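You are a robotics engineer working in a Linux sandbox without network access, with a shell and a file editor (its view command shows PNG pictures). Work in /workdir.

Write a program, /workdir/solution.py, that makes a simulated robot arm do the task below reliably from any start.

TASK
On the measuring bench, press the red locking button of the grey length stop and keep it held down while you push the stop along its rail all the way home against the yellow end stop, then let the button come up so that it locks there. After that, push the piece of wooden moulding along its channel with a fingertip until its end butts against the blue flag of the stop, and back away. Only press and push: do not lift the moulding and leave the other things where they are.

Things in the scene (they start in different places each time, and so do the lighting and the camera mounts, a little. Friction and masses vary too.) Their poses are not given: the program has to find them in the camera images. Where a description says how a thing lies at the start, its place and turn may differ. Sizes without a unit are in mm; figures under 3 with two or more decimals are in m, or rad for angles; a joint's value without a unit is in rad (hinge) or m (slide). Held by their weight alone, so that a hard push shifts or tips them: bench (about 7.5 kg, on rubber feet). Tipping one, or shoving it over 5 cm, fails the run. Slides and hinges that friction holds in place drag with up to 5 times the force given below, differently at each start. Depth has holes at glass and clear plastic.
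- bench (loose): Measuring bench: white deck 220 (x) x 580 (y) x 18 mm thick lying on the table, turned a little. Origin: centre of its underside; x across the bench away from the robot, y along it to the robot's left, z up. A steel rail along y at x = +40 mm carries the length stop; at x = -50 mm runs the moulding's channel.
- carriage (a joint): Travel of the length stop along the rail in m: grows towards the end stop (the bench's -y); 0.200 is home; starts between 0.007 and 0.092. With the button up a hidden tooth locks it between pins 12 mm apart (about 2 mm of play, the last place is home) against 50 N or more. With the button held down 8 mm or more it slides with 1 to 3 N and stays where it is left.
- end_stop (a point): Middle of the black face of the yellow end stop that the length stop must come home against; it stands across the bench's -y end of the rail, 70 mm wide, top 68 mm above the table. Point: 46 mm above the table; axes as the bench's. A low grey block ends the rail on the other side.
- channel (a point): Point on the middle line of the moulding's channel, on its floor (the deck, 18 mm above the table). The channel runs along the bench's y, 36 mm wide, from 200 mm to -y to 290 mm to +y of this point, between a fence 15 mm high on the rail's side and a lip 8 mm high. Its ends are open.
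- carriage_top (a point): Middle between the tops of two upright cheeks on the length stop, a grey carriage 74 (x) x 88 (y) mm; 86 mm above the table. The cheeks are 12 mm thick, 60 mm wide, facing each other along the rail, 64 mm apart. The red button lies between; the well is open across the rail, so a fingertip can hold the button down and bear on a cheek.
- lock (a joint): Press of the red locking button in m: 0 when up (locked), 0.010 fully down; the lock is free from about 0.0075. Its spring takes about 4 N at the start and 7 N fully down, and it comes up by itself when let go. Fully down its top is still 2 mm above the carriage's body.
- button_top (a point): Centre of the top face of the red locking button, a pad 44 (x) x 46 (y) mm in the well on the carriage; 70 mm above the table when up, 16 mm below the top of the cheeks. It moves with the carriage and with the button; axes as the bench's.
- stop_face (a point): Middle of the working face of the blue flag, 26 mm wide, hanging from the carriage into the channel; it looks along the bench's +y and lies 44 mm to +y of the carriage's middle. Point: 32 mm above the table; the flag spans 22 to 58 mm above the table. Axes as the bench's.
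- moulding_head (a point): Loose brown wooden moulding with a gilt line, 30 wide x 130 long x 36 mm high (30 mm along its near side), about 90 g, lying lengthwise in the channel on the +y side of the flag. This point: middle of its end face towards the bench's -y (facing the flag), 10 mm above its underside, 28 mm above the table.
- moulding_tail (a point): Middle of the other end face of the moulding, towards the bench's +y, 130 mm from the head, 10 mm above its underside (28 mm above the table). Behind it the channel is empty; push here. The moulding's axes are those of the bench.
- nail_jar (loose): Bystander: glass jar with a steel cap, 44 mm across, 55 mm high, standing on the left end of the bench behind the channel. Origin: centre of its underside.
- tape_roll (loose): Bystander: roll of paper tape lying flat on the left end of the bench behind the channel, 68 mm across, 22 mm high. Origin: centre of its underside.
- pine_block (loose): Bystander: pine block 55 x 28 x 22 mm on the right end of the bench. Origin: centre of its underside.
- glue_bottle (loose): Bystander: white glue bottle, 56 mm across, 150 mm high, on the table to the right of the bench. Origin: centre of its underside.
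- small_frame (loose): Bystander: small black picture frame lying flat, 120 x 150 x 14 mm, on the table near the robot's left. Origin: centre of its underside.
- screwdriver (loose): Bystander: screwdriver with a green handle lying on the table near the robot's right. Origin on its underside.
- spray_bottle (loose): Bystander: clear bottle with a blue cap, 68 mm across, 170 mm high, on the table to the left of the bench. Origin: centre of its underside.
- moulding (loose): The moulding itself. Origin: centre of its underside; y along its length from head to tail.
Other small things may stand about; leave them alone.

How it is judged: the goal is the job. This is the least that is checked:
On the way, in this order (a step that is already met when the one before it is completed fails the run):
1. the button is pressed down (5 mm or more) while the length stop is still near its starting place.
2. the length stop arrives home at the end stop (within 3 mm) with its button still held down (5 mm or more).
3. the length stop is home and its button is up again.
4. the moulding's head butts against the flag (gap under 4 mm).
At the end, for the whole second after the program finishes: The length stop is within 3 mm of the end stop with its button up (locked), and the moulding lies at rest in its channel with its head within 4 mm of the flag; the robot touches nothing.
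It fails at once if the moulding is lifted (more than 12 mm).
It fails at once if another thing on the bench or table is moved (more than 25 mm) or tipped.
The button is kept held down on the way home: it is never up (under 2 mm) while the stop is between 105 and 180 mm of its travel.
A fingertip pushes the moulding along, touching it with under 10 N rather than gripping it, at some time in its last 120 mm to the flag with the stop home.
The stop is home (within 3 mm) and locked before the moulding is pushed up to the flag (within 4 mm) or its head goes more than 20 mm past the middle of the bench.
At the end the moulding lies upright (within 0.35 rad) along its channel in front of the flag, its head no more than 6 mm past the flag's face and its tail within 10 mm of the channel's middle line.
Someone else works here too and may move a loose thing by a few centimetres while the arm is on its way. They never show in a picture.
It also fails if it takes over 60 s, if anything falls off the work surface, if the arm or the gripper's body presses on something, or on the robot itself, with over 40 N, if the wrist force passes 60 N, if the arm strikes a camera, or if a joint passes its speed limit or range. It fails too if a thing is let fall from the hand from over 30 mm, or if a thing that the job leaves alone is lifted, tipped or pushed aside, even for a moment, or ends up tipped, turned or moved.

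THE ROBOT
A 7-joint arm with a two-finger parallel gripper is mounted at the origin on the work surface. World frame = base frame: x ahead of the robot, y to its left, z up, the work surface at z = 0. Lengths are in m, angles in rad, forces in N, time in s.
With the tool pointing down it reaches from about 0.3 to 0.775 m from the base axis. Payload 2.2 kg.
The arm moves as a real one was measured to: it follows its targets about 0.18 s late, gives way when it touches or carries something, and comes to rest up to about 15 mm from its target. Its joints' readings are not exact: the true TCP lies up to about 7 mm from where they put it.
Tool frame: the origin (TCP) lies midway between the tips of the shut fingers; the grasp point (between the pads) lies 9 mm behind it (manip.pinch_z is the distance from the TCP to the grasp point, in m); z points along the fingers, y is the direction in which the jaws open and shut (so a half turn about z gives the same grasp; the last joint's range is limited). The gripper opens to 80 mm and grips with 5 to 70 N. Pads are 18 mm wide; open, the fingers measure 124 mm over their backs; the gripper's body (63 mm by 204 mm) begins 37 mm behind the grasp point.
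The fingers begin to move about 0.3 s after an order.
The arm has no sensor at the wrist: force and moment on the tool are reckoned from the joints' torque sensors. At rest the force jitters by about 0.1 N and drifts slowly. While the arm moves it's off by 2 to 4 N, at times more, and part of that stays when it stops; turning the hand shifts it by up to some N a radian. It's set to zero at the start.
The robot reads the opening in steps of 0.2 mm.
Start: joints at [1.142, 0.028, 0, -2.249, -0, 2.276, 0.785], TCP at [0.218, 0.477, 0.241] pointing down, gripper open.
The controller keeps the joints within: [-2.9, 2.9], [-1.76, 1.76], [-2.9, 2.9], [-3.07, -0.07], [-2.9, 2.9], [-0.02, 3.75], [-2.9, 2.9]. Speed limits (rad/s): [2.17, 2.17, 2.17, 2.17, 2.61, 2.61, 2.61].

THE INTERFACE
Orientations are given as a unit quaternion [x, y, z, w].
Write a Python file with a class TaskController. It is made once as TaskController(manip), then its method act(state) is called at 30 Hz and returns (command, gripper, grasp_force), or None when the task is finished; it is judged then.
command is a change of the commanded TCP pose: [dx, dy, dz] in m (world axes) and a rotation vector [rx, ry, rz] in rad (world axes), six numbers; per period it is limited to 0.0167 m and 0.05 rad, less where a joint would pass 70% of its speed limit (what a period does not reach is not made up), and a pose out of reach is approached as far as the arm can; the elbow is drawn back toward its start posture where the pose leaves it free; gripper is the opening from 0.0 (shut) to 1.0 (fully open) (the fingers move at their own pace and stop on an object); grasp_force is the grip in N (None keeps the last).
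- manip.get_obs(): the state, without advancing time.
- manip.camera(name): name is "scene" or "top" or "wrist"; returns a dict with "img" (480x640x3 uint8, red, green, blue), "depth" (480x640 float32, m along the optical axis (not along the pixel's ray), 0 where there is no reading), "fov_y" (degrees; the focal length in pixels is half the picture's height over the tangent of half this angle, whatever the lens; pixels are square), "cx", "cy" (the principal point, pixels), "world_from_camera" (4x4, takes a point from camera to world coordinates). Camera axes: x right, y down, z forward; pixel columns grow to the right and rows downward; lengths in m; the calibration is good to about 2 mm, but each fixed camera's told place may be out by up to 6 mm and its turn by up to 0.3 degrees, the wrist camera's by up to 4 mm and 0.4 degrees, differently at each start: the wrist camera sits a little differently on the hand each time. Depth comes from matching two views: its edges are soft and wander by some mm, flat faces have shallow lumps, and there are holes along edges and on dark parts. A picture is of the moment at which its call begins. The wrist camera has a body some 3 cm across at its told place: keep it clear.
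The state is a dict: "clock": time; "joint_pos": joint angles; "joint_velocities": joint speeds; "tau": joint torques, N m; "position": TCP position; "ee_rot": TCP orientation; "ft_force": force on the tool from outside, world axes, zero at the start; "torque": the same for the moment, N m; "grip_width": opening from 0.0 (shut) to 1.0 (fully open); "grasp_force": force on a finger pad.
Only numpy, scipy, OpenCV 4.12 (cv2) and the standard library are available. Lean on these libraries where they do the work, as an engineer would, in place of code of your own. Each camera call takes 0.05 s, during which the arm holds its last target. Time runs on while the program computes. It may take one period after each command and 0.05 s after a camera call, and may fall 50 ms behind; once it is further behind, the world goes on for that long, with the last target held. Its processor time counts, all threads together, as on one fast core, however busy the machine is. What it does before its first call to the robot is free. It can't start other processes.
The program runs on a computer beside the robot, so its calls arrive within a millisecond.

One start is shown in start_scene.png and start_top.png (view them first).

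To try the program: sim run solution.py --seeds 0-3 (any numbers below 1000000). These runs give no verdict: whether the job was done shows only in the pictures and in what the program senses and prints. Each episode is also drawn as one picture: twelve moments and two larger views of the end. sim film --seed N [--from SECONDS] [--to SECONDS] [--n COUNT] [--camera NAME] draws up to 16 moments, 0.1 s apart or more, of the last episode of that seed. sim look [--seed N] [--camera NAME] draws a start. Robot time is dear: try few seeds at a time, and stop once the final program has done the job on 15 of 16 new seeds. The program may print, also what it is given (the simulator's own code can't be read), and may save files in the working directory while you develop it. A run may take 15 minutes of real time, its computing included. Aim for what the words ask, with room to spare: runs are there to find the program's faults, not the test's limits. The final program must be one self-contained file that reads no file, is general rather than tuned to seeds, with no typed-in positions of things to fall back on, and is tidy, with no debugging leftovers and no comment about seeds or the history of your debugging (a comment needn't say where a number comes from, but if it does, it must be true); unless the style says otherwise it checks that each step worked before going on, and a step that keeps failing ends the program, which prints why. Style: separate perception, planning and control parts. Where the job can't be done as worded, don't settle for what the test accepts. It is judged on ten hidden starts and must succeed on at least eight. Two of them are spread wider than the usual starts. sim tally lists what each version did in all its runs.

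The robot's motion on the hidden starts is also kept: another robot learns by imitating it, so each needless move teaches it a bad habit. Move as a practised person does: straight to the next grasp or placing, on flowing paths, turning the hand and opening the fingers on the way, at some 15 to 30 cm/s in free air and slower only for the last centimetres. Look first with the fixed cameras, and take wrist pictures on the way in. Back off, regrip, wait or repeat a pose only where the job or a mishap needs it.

View /workdir/start_scene.png

View /workdir/start_top.png

```bash
cd /workdir; ls -la; sim --help; sim run --help; sim look --help; sim film --help; python3 -V; nproc
```

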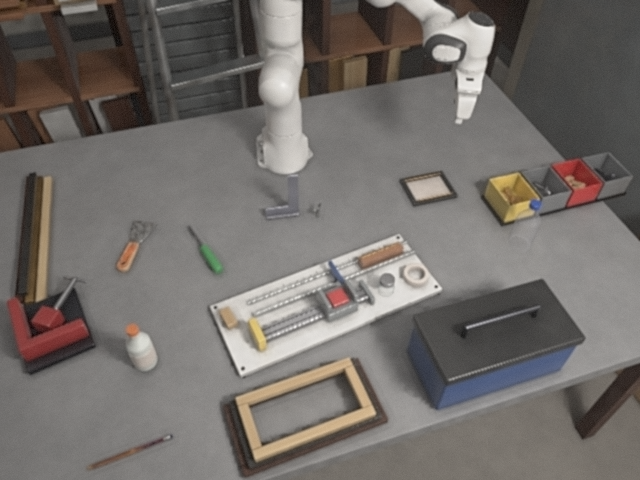

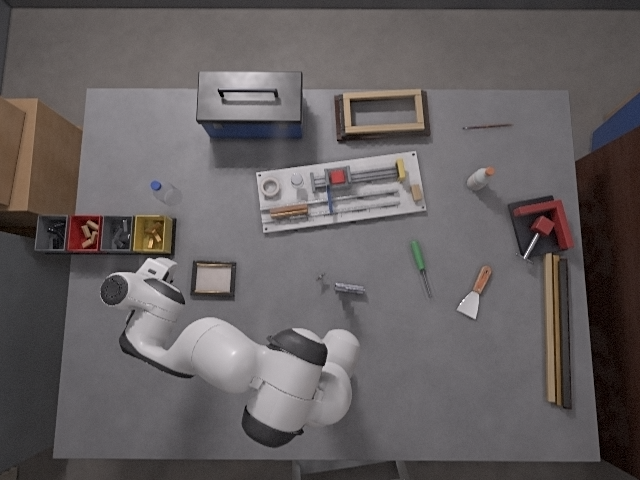

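```text
total 800
drwxr-xr-x  3 agent agent   4096 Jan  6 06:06 .
drwxr-xr-x 23 root  root    4096 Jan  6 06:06 ..
drwxr-xr-x  2 agent agent   4096 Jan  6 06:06 pics
-rw-r--r--  1 agent agent 410077 Jan  1  1970 start_scene.png
-rw-r--r--  1 agent agent 390118 Jan  1  1970 start_top.png
usage: sim [-h] {run,look,film,tally} ...

positional arguments:
  {run,look,film,tally}

options:
  -h, --help            show this help message and exit
usage: sim run [-h] [--seeds SEEDS] [--film] program

positional arguments:
  program

options:
  -h, --help     show this help message and exit
  --seeds SEEDS
  --film
usage: sim look [-h] [--seed SEED] [--camera CAMERA]

options:
  -h, --help       show this help message and exit
  --seed SEED
  --camera CAMERA
usage: sim film [-h] [--seed SEED] [--from START] [--to STOP] [--n N]
                [--camera CAMERA]

options:
  -h, --help       show this help message and exit
  --seed SEED
  --from START
  --to STOP
  --n N
  --camera CAMERA
Python 3.13.15
4
```

```bash
cd /workdir; mkdir -p data; cat > cap.py <<'E'
import numpy as np, pickle, time, os
class TaskController:
    def __init__(s, manip): s.m=manip
    def act(s, st):
        d={n:s.m.camera(n) for n in ("scene","top","wrist")}
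        d['state']=st
        n=len([f for f in os.listdir('data') if f.startswith('cap')])
        pickle.dump(d,open(f'data/cap{n}.pkl','wb'))
        print(n,st, s.m.pinch_z, [a for a in dir(s.m) if a[0]!='_'])
        for k in ("scene","top","wrist"): print(k,d[k]['fov_y'],d[k]['cx'],d[k]['cy'],np.round(d[k]['world_from_camera'],3))
        return None
E
time sim run cap.py --seeds 0-5; ls data pics
```

```text
seed 0: ran (1.45 s)
  peaks (forces smoothed over 0.04 s; joint_speed as a share of its limit): {'wrist_N': 0.07, 'joint_speed': 0.0}
  printed:
    3 {'clock': 0.0, 'joint_pos': array([ 1.14189506e+00,  2.66835444e-02,  1.04767203e-04, -2.24793017e+00,
           -1.43472250e-07,  2.27616420e+00,  7.85409238e-01]), 'joint_velocities': array([-0.00184173, -0.00015492, -0.00181784, -0.00044752,  0.00076676,
            0.003403  ,  0.00017535]), 'tau': array([-2.07068625e-02, -2.89103717e+01,  3.65258353e-02,  2.06940097e+01,
            4.75080390e-01,  2.21299149e+00,  2.20389971e-01]), 'position': array([0.21844164, 0.47781826, 0.24202027]), 'ee_rot': array([ 8.41364007e-01,  5.40468322e-01,  6.51533375e-04, -4.20133918e-04]), 'ft_force': array([0., 0., 0.]), 'torque': array([-0.00156379, -0.00101152, -0.00235219]), 'grasp_force': 0.0, 'grip_width': 1.0002484472049689} 0.0088 ['MotionError', 'camera', 'get_obs', 'pinch_z']
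    scene 45.82468558118654 322.4278784282316 238.63305383838966 [[ 0.335  0.704 -0.626  1.394]
     [ 0.942 -0.247  0.226 -0.343]
     [ 0.004 -0.666 -0.746  1.252]
     [ 0.     0.     0.     1.   ]]
    top 59.09864063092585 321.47154192054364 238.92910923805354 [[-7.00e-03 -9.88e-01  1.56e-01  2.01e-01]
     [-1.00e+00  7.00e-03 -2.00e-03 -1.00e-03]
     [ 1.00e-03 -1.56e-01 -9.88e-01  1.48e+00]
     [ 0.00e+00  0.00e+00  0.00e+00  1.00e+00]]
    wrist 64.09652253157921 315.90893515597753 240.61485808038998 [[ 0.909 -0.389 -0.15   0.258]
     [-0.417 -0.849 -0.325  0.547]
     [-0.001  0.358 -0.934  0.335]
     [ 0.     0.     0.     1.   ]]
seed 1: ran (1.45 s)
  peaks (forces smoothed over 0.04 s; joint_speed as a share of its limit): {'wrist_N': 0.07, 'joint_speed': 0.0}
  printed:
    1 {'clock': 0.0, 'joint_pos': array([ 1.14190100e+00,  2.66889822e-02,  9.64923932e-05, -2.24793607e+00,
            1.53267207e-06,  2.27617990e+00,  7.85397510e-01]), 'joint_velocities': array([-0.00156919,  0.00053725,  0.00173803,  0.00116484,  0.00100071,
            0.00198828,  0.00070931]), 'tau': array([-1.77260539e-02, -2.88881916e+01,  4.71885923e-02,  2.07204125e+01,
            4.94838094e-01,  2.22151018e+00,  2.20042691e-01]), 'position': array([0.21844283, 0.47781833, 0.24201623]), 'ee_rot': array([ 8.41361761e-01,  5.40471815e-01,  6.53080928e-04, -4.21749553e-04]), 'ft_force': array([0., 0., 0.]), 'torque': array([ 0.00232116, -0.00531071,  0.00157123]), 'grasp_force': 0.0, 'grip_width': 1.0002484472049689} 0.0088 ['MotionError', 'camera', 'get_obs', 'pinch_z']
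    scene 45.82468558118654 322.4278784282316 238.63305383838966 [[ 0.356  0.688 -0.632  1.397]
     [ 0.934 -0.257  0.247 -0.364]
     [ 0.008 -0.679 -0.734  1.213]
     [ 0.     0.     0.     1.   ]]
    top 59.09864063092585 321.47154192054364 238.92910923805354 [[-0.02  -0.986  0.163  0.183]
     [-1.     0.02   0.002  0.01 ]
     [-0.005 -0.163 -0.987  1.501]
     [ 0.     0.     0.     1.   ]]
    wrist 64.09652253157921 315.90893515597753 240.61485808038998 [[ 0.909 -0.389 -0.15   0.258]
     [-0.417 -0.849 -0.325  0.547]
     [-0.001  0.358 -0.934  0.335]
     [ 0.     0.     0.     1.   ]]
seed 2: ran (1.45 s)
  peaks (forces smoothed over 0.04 s; joint_speed as a share of its limit): {'wrist_N': 0.07, 'joint_speed': 0.0}
  printed:
    2 {'clock': 0.0, 'joint_pos': array([ 1.14190898e+00,  2.66891853e-02,  1.00308588e-04, -2.24793072e+00,
           -4.92284698e-06,  2.27618466e+00,  7.85401465e-01]), 'joint_velocities': array([ 0.00118388,  0.00128088,  0.00084265, -0.00180628,  0.00077064,
            0.00103729,  0.00013319]), 'tau': array([-2.11069990e-02, -2.89085504e+01,  1.40387588e-02,  2.06937678e+01,
            4.81156851e-01,  2.21449682e+00,  1.96398744e-01]), 'position': array([0.21843916, 0.47782351, 0.24201887]), 'ee_rot': array([ 8.41358507e-01,  5.40476873e-01,  6.58548125e-04, -4.22406632e-04]), 'ft_force': array([0., 0., 0.]), 'torque': array([ 0.00058458,  0.00304978, -0.00166102]), 'grasp_force': 0.0, 'grip_width': 1.0002484472049689} 0.0088 ['MotionError', 'camera', 'get_obs', 'pinch_z']
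    scene 45.82468558118654 322.4278784282316 238.63305383838966 [[ 0.337  0.699 -0.631  1.413]
     [ 0.941 -0.26   0.214 -0.337]
     [-0.014 -0.666 -0.746  1.237]
     [ 0.     0.     0.     1.   ]]
    top 59.09864063092585 321.47154192054364 238.92910923805354 [[ 0.014 -0.987  0.16   0.195]
     [-1.    -0.018 -0.02   0.027]
     [ 0.022 -0.159 -0.987  1.507]
     [ 0.     0.     0.     1.   ]]
    wrist 64.09652253157921 315.90893515597753 240.61485808038998 [[ 0.909 -0.389 -0.15   0.258]
     [-0.417 -0.849 -0.325  0.547]
     [-0.001  0.358 -0.934  0.335]
     [ 0.     0.     0.     1.   ]]
seed 3: ran (1.45 s)
  peaks (forces smoothed over 0.04 s; joint_speed as a share of its limit): {'wrist_N': 0.07, 'joint_speed': 0.0}
  printed:
    0 {'clock': 0.0, 'joint_pos': array([ 1.14190323e+00,  2.66881177e-02,  9.43822315e-05, -2.24793140e+00,
            9.51855013e-06,  2.27617677e+00,  7.85403336e-01]), 'joint_velocities': array([ 0.00021101,  0.00164872, -0.00064209, -0.00137233, -0.00013233,
           -0.00056047, -0.00010986]), 'tau': array([ 1.41152968e-03, -2.88990788e+01,  2.56187168e-02,  2.06735118e+01,
            4.80580210e-01,  2.22737067e+00,  2.24671762e-01]), 'position': array([0.21844252, 0.47781989, 0.24201844]), 'ee_rot': array([ 8.41364699e-01,  5.40467239e-01,  6.52467362e-04, -4.24940338e-04]), 'ft_force': array([0., 0., 0.]), 'torque': array([-0.00154483, -0.0021476 , -0.00328405]), 'grasp_force': 0.0, 'grip_width': 1.0002484472049689} 0.0088 ['MotionError', 'camera', 'get_obs', 'pinch_z']
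    scene 45.82468558118654 322.4278784282316 238.63305383838966 [[ 0.337  0.701 -0.629  1.413]
     [ 0.942 -0.254  0.221 -0.352]
     [-0.005 -0.666 -0.746  1.239]
     [ 0.     0.     0.     1.   ]]
    top 59.09864063092585 321.47154192054364 238.92910923805354 [[ 0.023 -0.991  0.135  0.208]
     [-1.    -0.022  0.008  0.01 ]
     [-0.004 -0.135 -0.991  1.507]
     [ 0.     0.     0.     1.   ]]
    wrist 64.09652253157921 315.90893515597753 240.61485808038998 [[ 0.909 -0.389 -0.15   0.258]
     [-0.417 -0.849 -0.325  0.547]
     [-0.001  0.358 -0.934  0.335]
     [ 0.     0.     0.     1.   ]]
seed 4: ran (1.45 s)
  peaks (forces smoothed over 0.04 s; joint_speed as a share of its limit): {'wrist_N': 0.07, 'joint_speed': 0.0}
  printed:
    4 {'clock': 0.0, 'joint_pos': array([ 1.14190239e+00,  2.66892320e-02,  9.86330656e-05, -2.24792664e+00,
            2.77040013e-06,  2.27617637e+00,  7.85390460e-01]), 'joint_velocities': array([-5.16820735e-04, -2.10681496e-04, -1.12992807e-03, -7.95652758e-06,
            5.82487461e-04,  2.00213159e-04, -1.14695492e-04]), 'tau': array([-1.31473041e-02, -2.89265008e+01,  1.75134080e-02,  2.06978353e+01,
            4.70490232e-01,  2.24369640e+00,  1.91025630e-01]), 'position': array([0.21844227, 0.47782191, 0.24201989]), 'ee_rot': array([ 8.41359114e-01,  5.40475931e-01,  6.55190578e-04, -4.23697480e-04]), 'ft_force': array([0., 0., 0.]), 'torque': array([ 0.00609986, -0.00438117,  0.00655055]), 'grasp_force': 0.0, 'grip_width': 1.0002484472049689} 0.0088 ['MotionError', 'camera', 'get_obs', 'pinch_z']
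    scene 45.82468558118654 322.4278784282316 238.63305383838966 [[ 0.336  0.688 -0.643  1.41 ]
     [ 0.942 -0.251  0.224 -0.327]
     [-0.007 -0.68  -0.733  1.238]
     [ 0.     0.     0.     1.   ]]
    top 59.09864063092585 321.47154192054364 238.92910923805354 [[ 0.012 -0.986  0.164  0.184]
     [-1.    -0.01   0.012 -0.003]
     [-0.011 -0.164 -0.986  1.505]
     [ 0.     0.     0.     1.   ]]
    wrist 64.09652253157921 315.90893515597753 240.61485808038998 [[ 0.909 -0.389 -0.15   0.258]
     [-0.417 -0.849 -0.325  0.547]
     [-0.001  0.358 -0.934  0.335]
     [ 0.     0.     0.     1.   ]]
seed 5: ran (1.45 s)
  peaks (forces smoothed over 0.04 s; joint_speed as a share of its limit): {'wrist_N': 0.07, 'joint_speed': 0.0}
  printed:
    5 {'clock': 0.0, 'joint_pos': array([ 1.14190367e+00,  2.66829404e-02,  9.70902242e-05, -2.24794044e+00,
            3.89756523e-06,  2.27616891e+00,  7.85388662e-01]), 'joint_velocities': array([-0.00089211, -0.00103514,  0.00029248, -0.00047657,  0.0006892 ,
           -0.00177711, -0.00119529]), 'tau': array([-3.89606225e-03, -2.89318880e+01,  3.78417720e-02,  2.06633024e+01,
            4.66487790e-01,  2.20898844e+00,  2.29441313e-01]), 'position': array([0.21843952, 0.47781585, 0.24201654]), 'ee_rot': array([ 8.41358902e-01,  5.40476273e-01,  6.48672546e-04, -4.19995010e-04]), 'ft_force': array([0., 0., 0.]), 'torque': array([-0.00051551,  0.00137985,  0.00221192]), 'grasp_force': 0.0, 'grip_width': 1.0002484472049689} 0.0088 ['MotionError', 'camera', 'get_obs', 'pinch_z']
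    scene 45.82468558118654 322.4278784282316 238.63305383838966 [[ 0.33   0.705 -0.628  1.4  ]
     [ 0.944 -0.237  0.23  -0.355]
     [ 0.013 -0.668 -0.744  1.238]
     [ 0.     0.     0.     1.   ]]
    top 59.09864063092585 321.47154192054364 238.92910923805354 [[-0.016 -0.988  0.152  0.193]
     [-1.     0.014 -0.015  0.021]
     [ 0.013 -0.153 -0.988  1.492]
     [ 0.     0.     0.     1.   ]]
    wrist 64.09652253157921 315.90893515597753 240.61485808038998 [[ 0.909 -0.389 -0.15   0.258]
     [-0.417 -0.849 -0.325  0.547]
     [-0.001  0.358 -0.934  0.335]
     [ 0.     0.     0.     1.   ]]
6 run
data:
cap0.pkl
cap1.pkl
cap2.pkl
cap3.pkl
cap4.pkl
cap5.pkl

pics:

real	0m22.432s
user	0m0.067s
sys	0m0.013s
```

```bash
cd /workdir; cd data; mv cap3.pkl s0.pkl; mv cap1.pkl s1.pkl; mv cap2.pkl s2.pkl; mv cap0.pkl s3.pkl; mv cap4.pkl s4.pkl; mv cap5.pkl s5.pkl; cd ..
cat > ortho.py <<'E'
import numpy as np, pickle, cv2
def cloud(c):
    h,w=c['depth'].shape; f=h/2/np.tan(np.radians(c['fov_y'])/2)
    u,v=np.meshgrid(np.arange(w),np.arange(h)); d=c['depth']
    P=np.stack([(u-c['cx'])/f*d,(v-c['cy'])/f*d,d],-1); T=c['world_from_camera']
    return P@T[:3,:3].T+T[:3,3]
if __name__=='__main__':
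  rows=[]
  for i in range(6):
    d=pickle.load(open(f'data/s{i}.pkl','rb')); r=[]
    for n,(x0,y0) in (('top',(220,120)),('scene',(200,225))):
        c=d[n]; W,H=(250,150)
        im=c['img'][y0:y0+H,x0:x0+W,::-1]; z=cloud(c)[y0:y0+H,x0:x0+W,2]
        zc=cv2.applyColorMap(np.clip(z/0.1*255,0,255).astype(np.uint8),cv2.COLORMAP_TURBO); zc[c['depth'][y0:y0+H,x0:x0+W]==0]=0
        r+= [im,zc]
    rows.append(cv2.resize(np.hstack(r),None,fx=2,fy=2,interpolation=cv2.INTER_CUBIC))
  cv2.imwrite('a.png',np.vstack(rows[:3]));cv2.imwrite('b.png',np.vstack(rows[3:]))
  d=pickle.load(open(f'data/s0.pkl','rb')); cv2.imwrite('c.png',d['wrist']['img'][...,::-1])
E
python3 ortho.py
```

View /workdir/a.png

View /workdir/b.png

View /workdir/c.png

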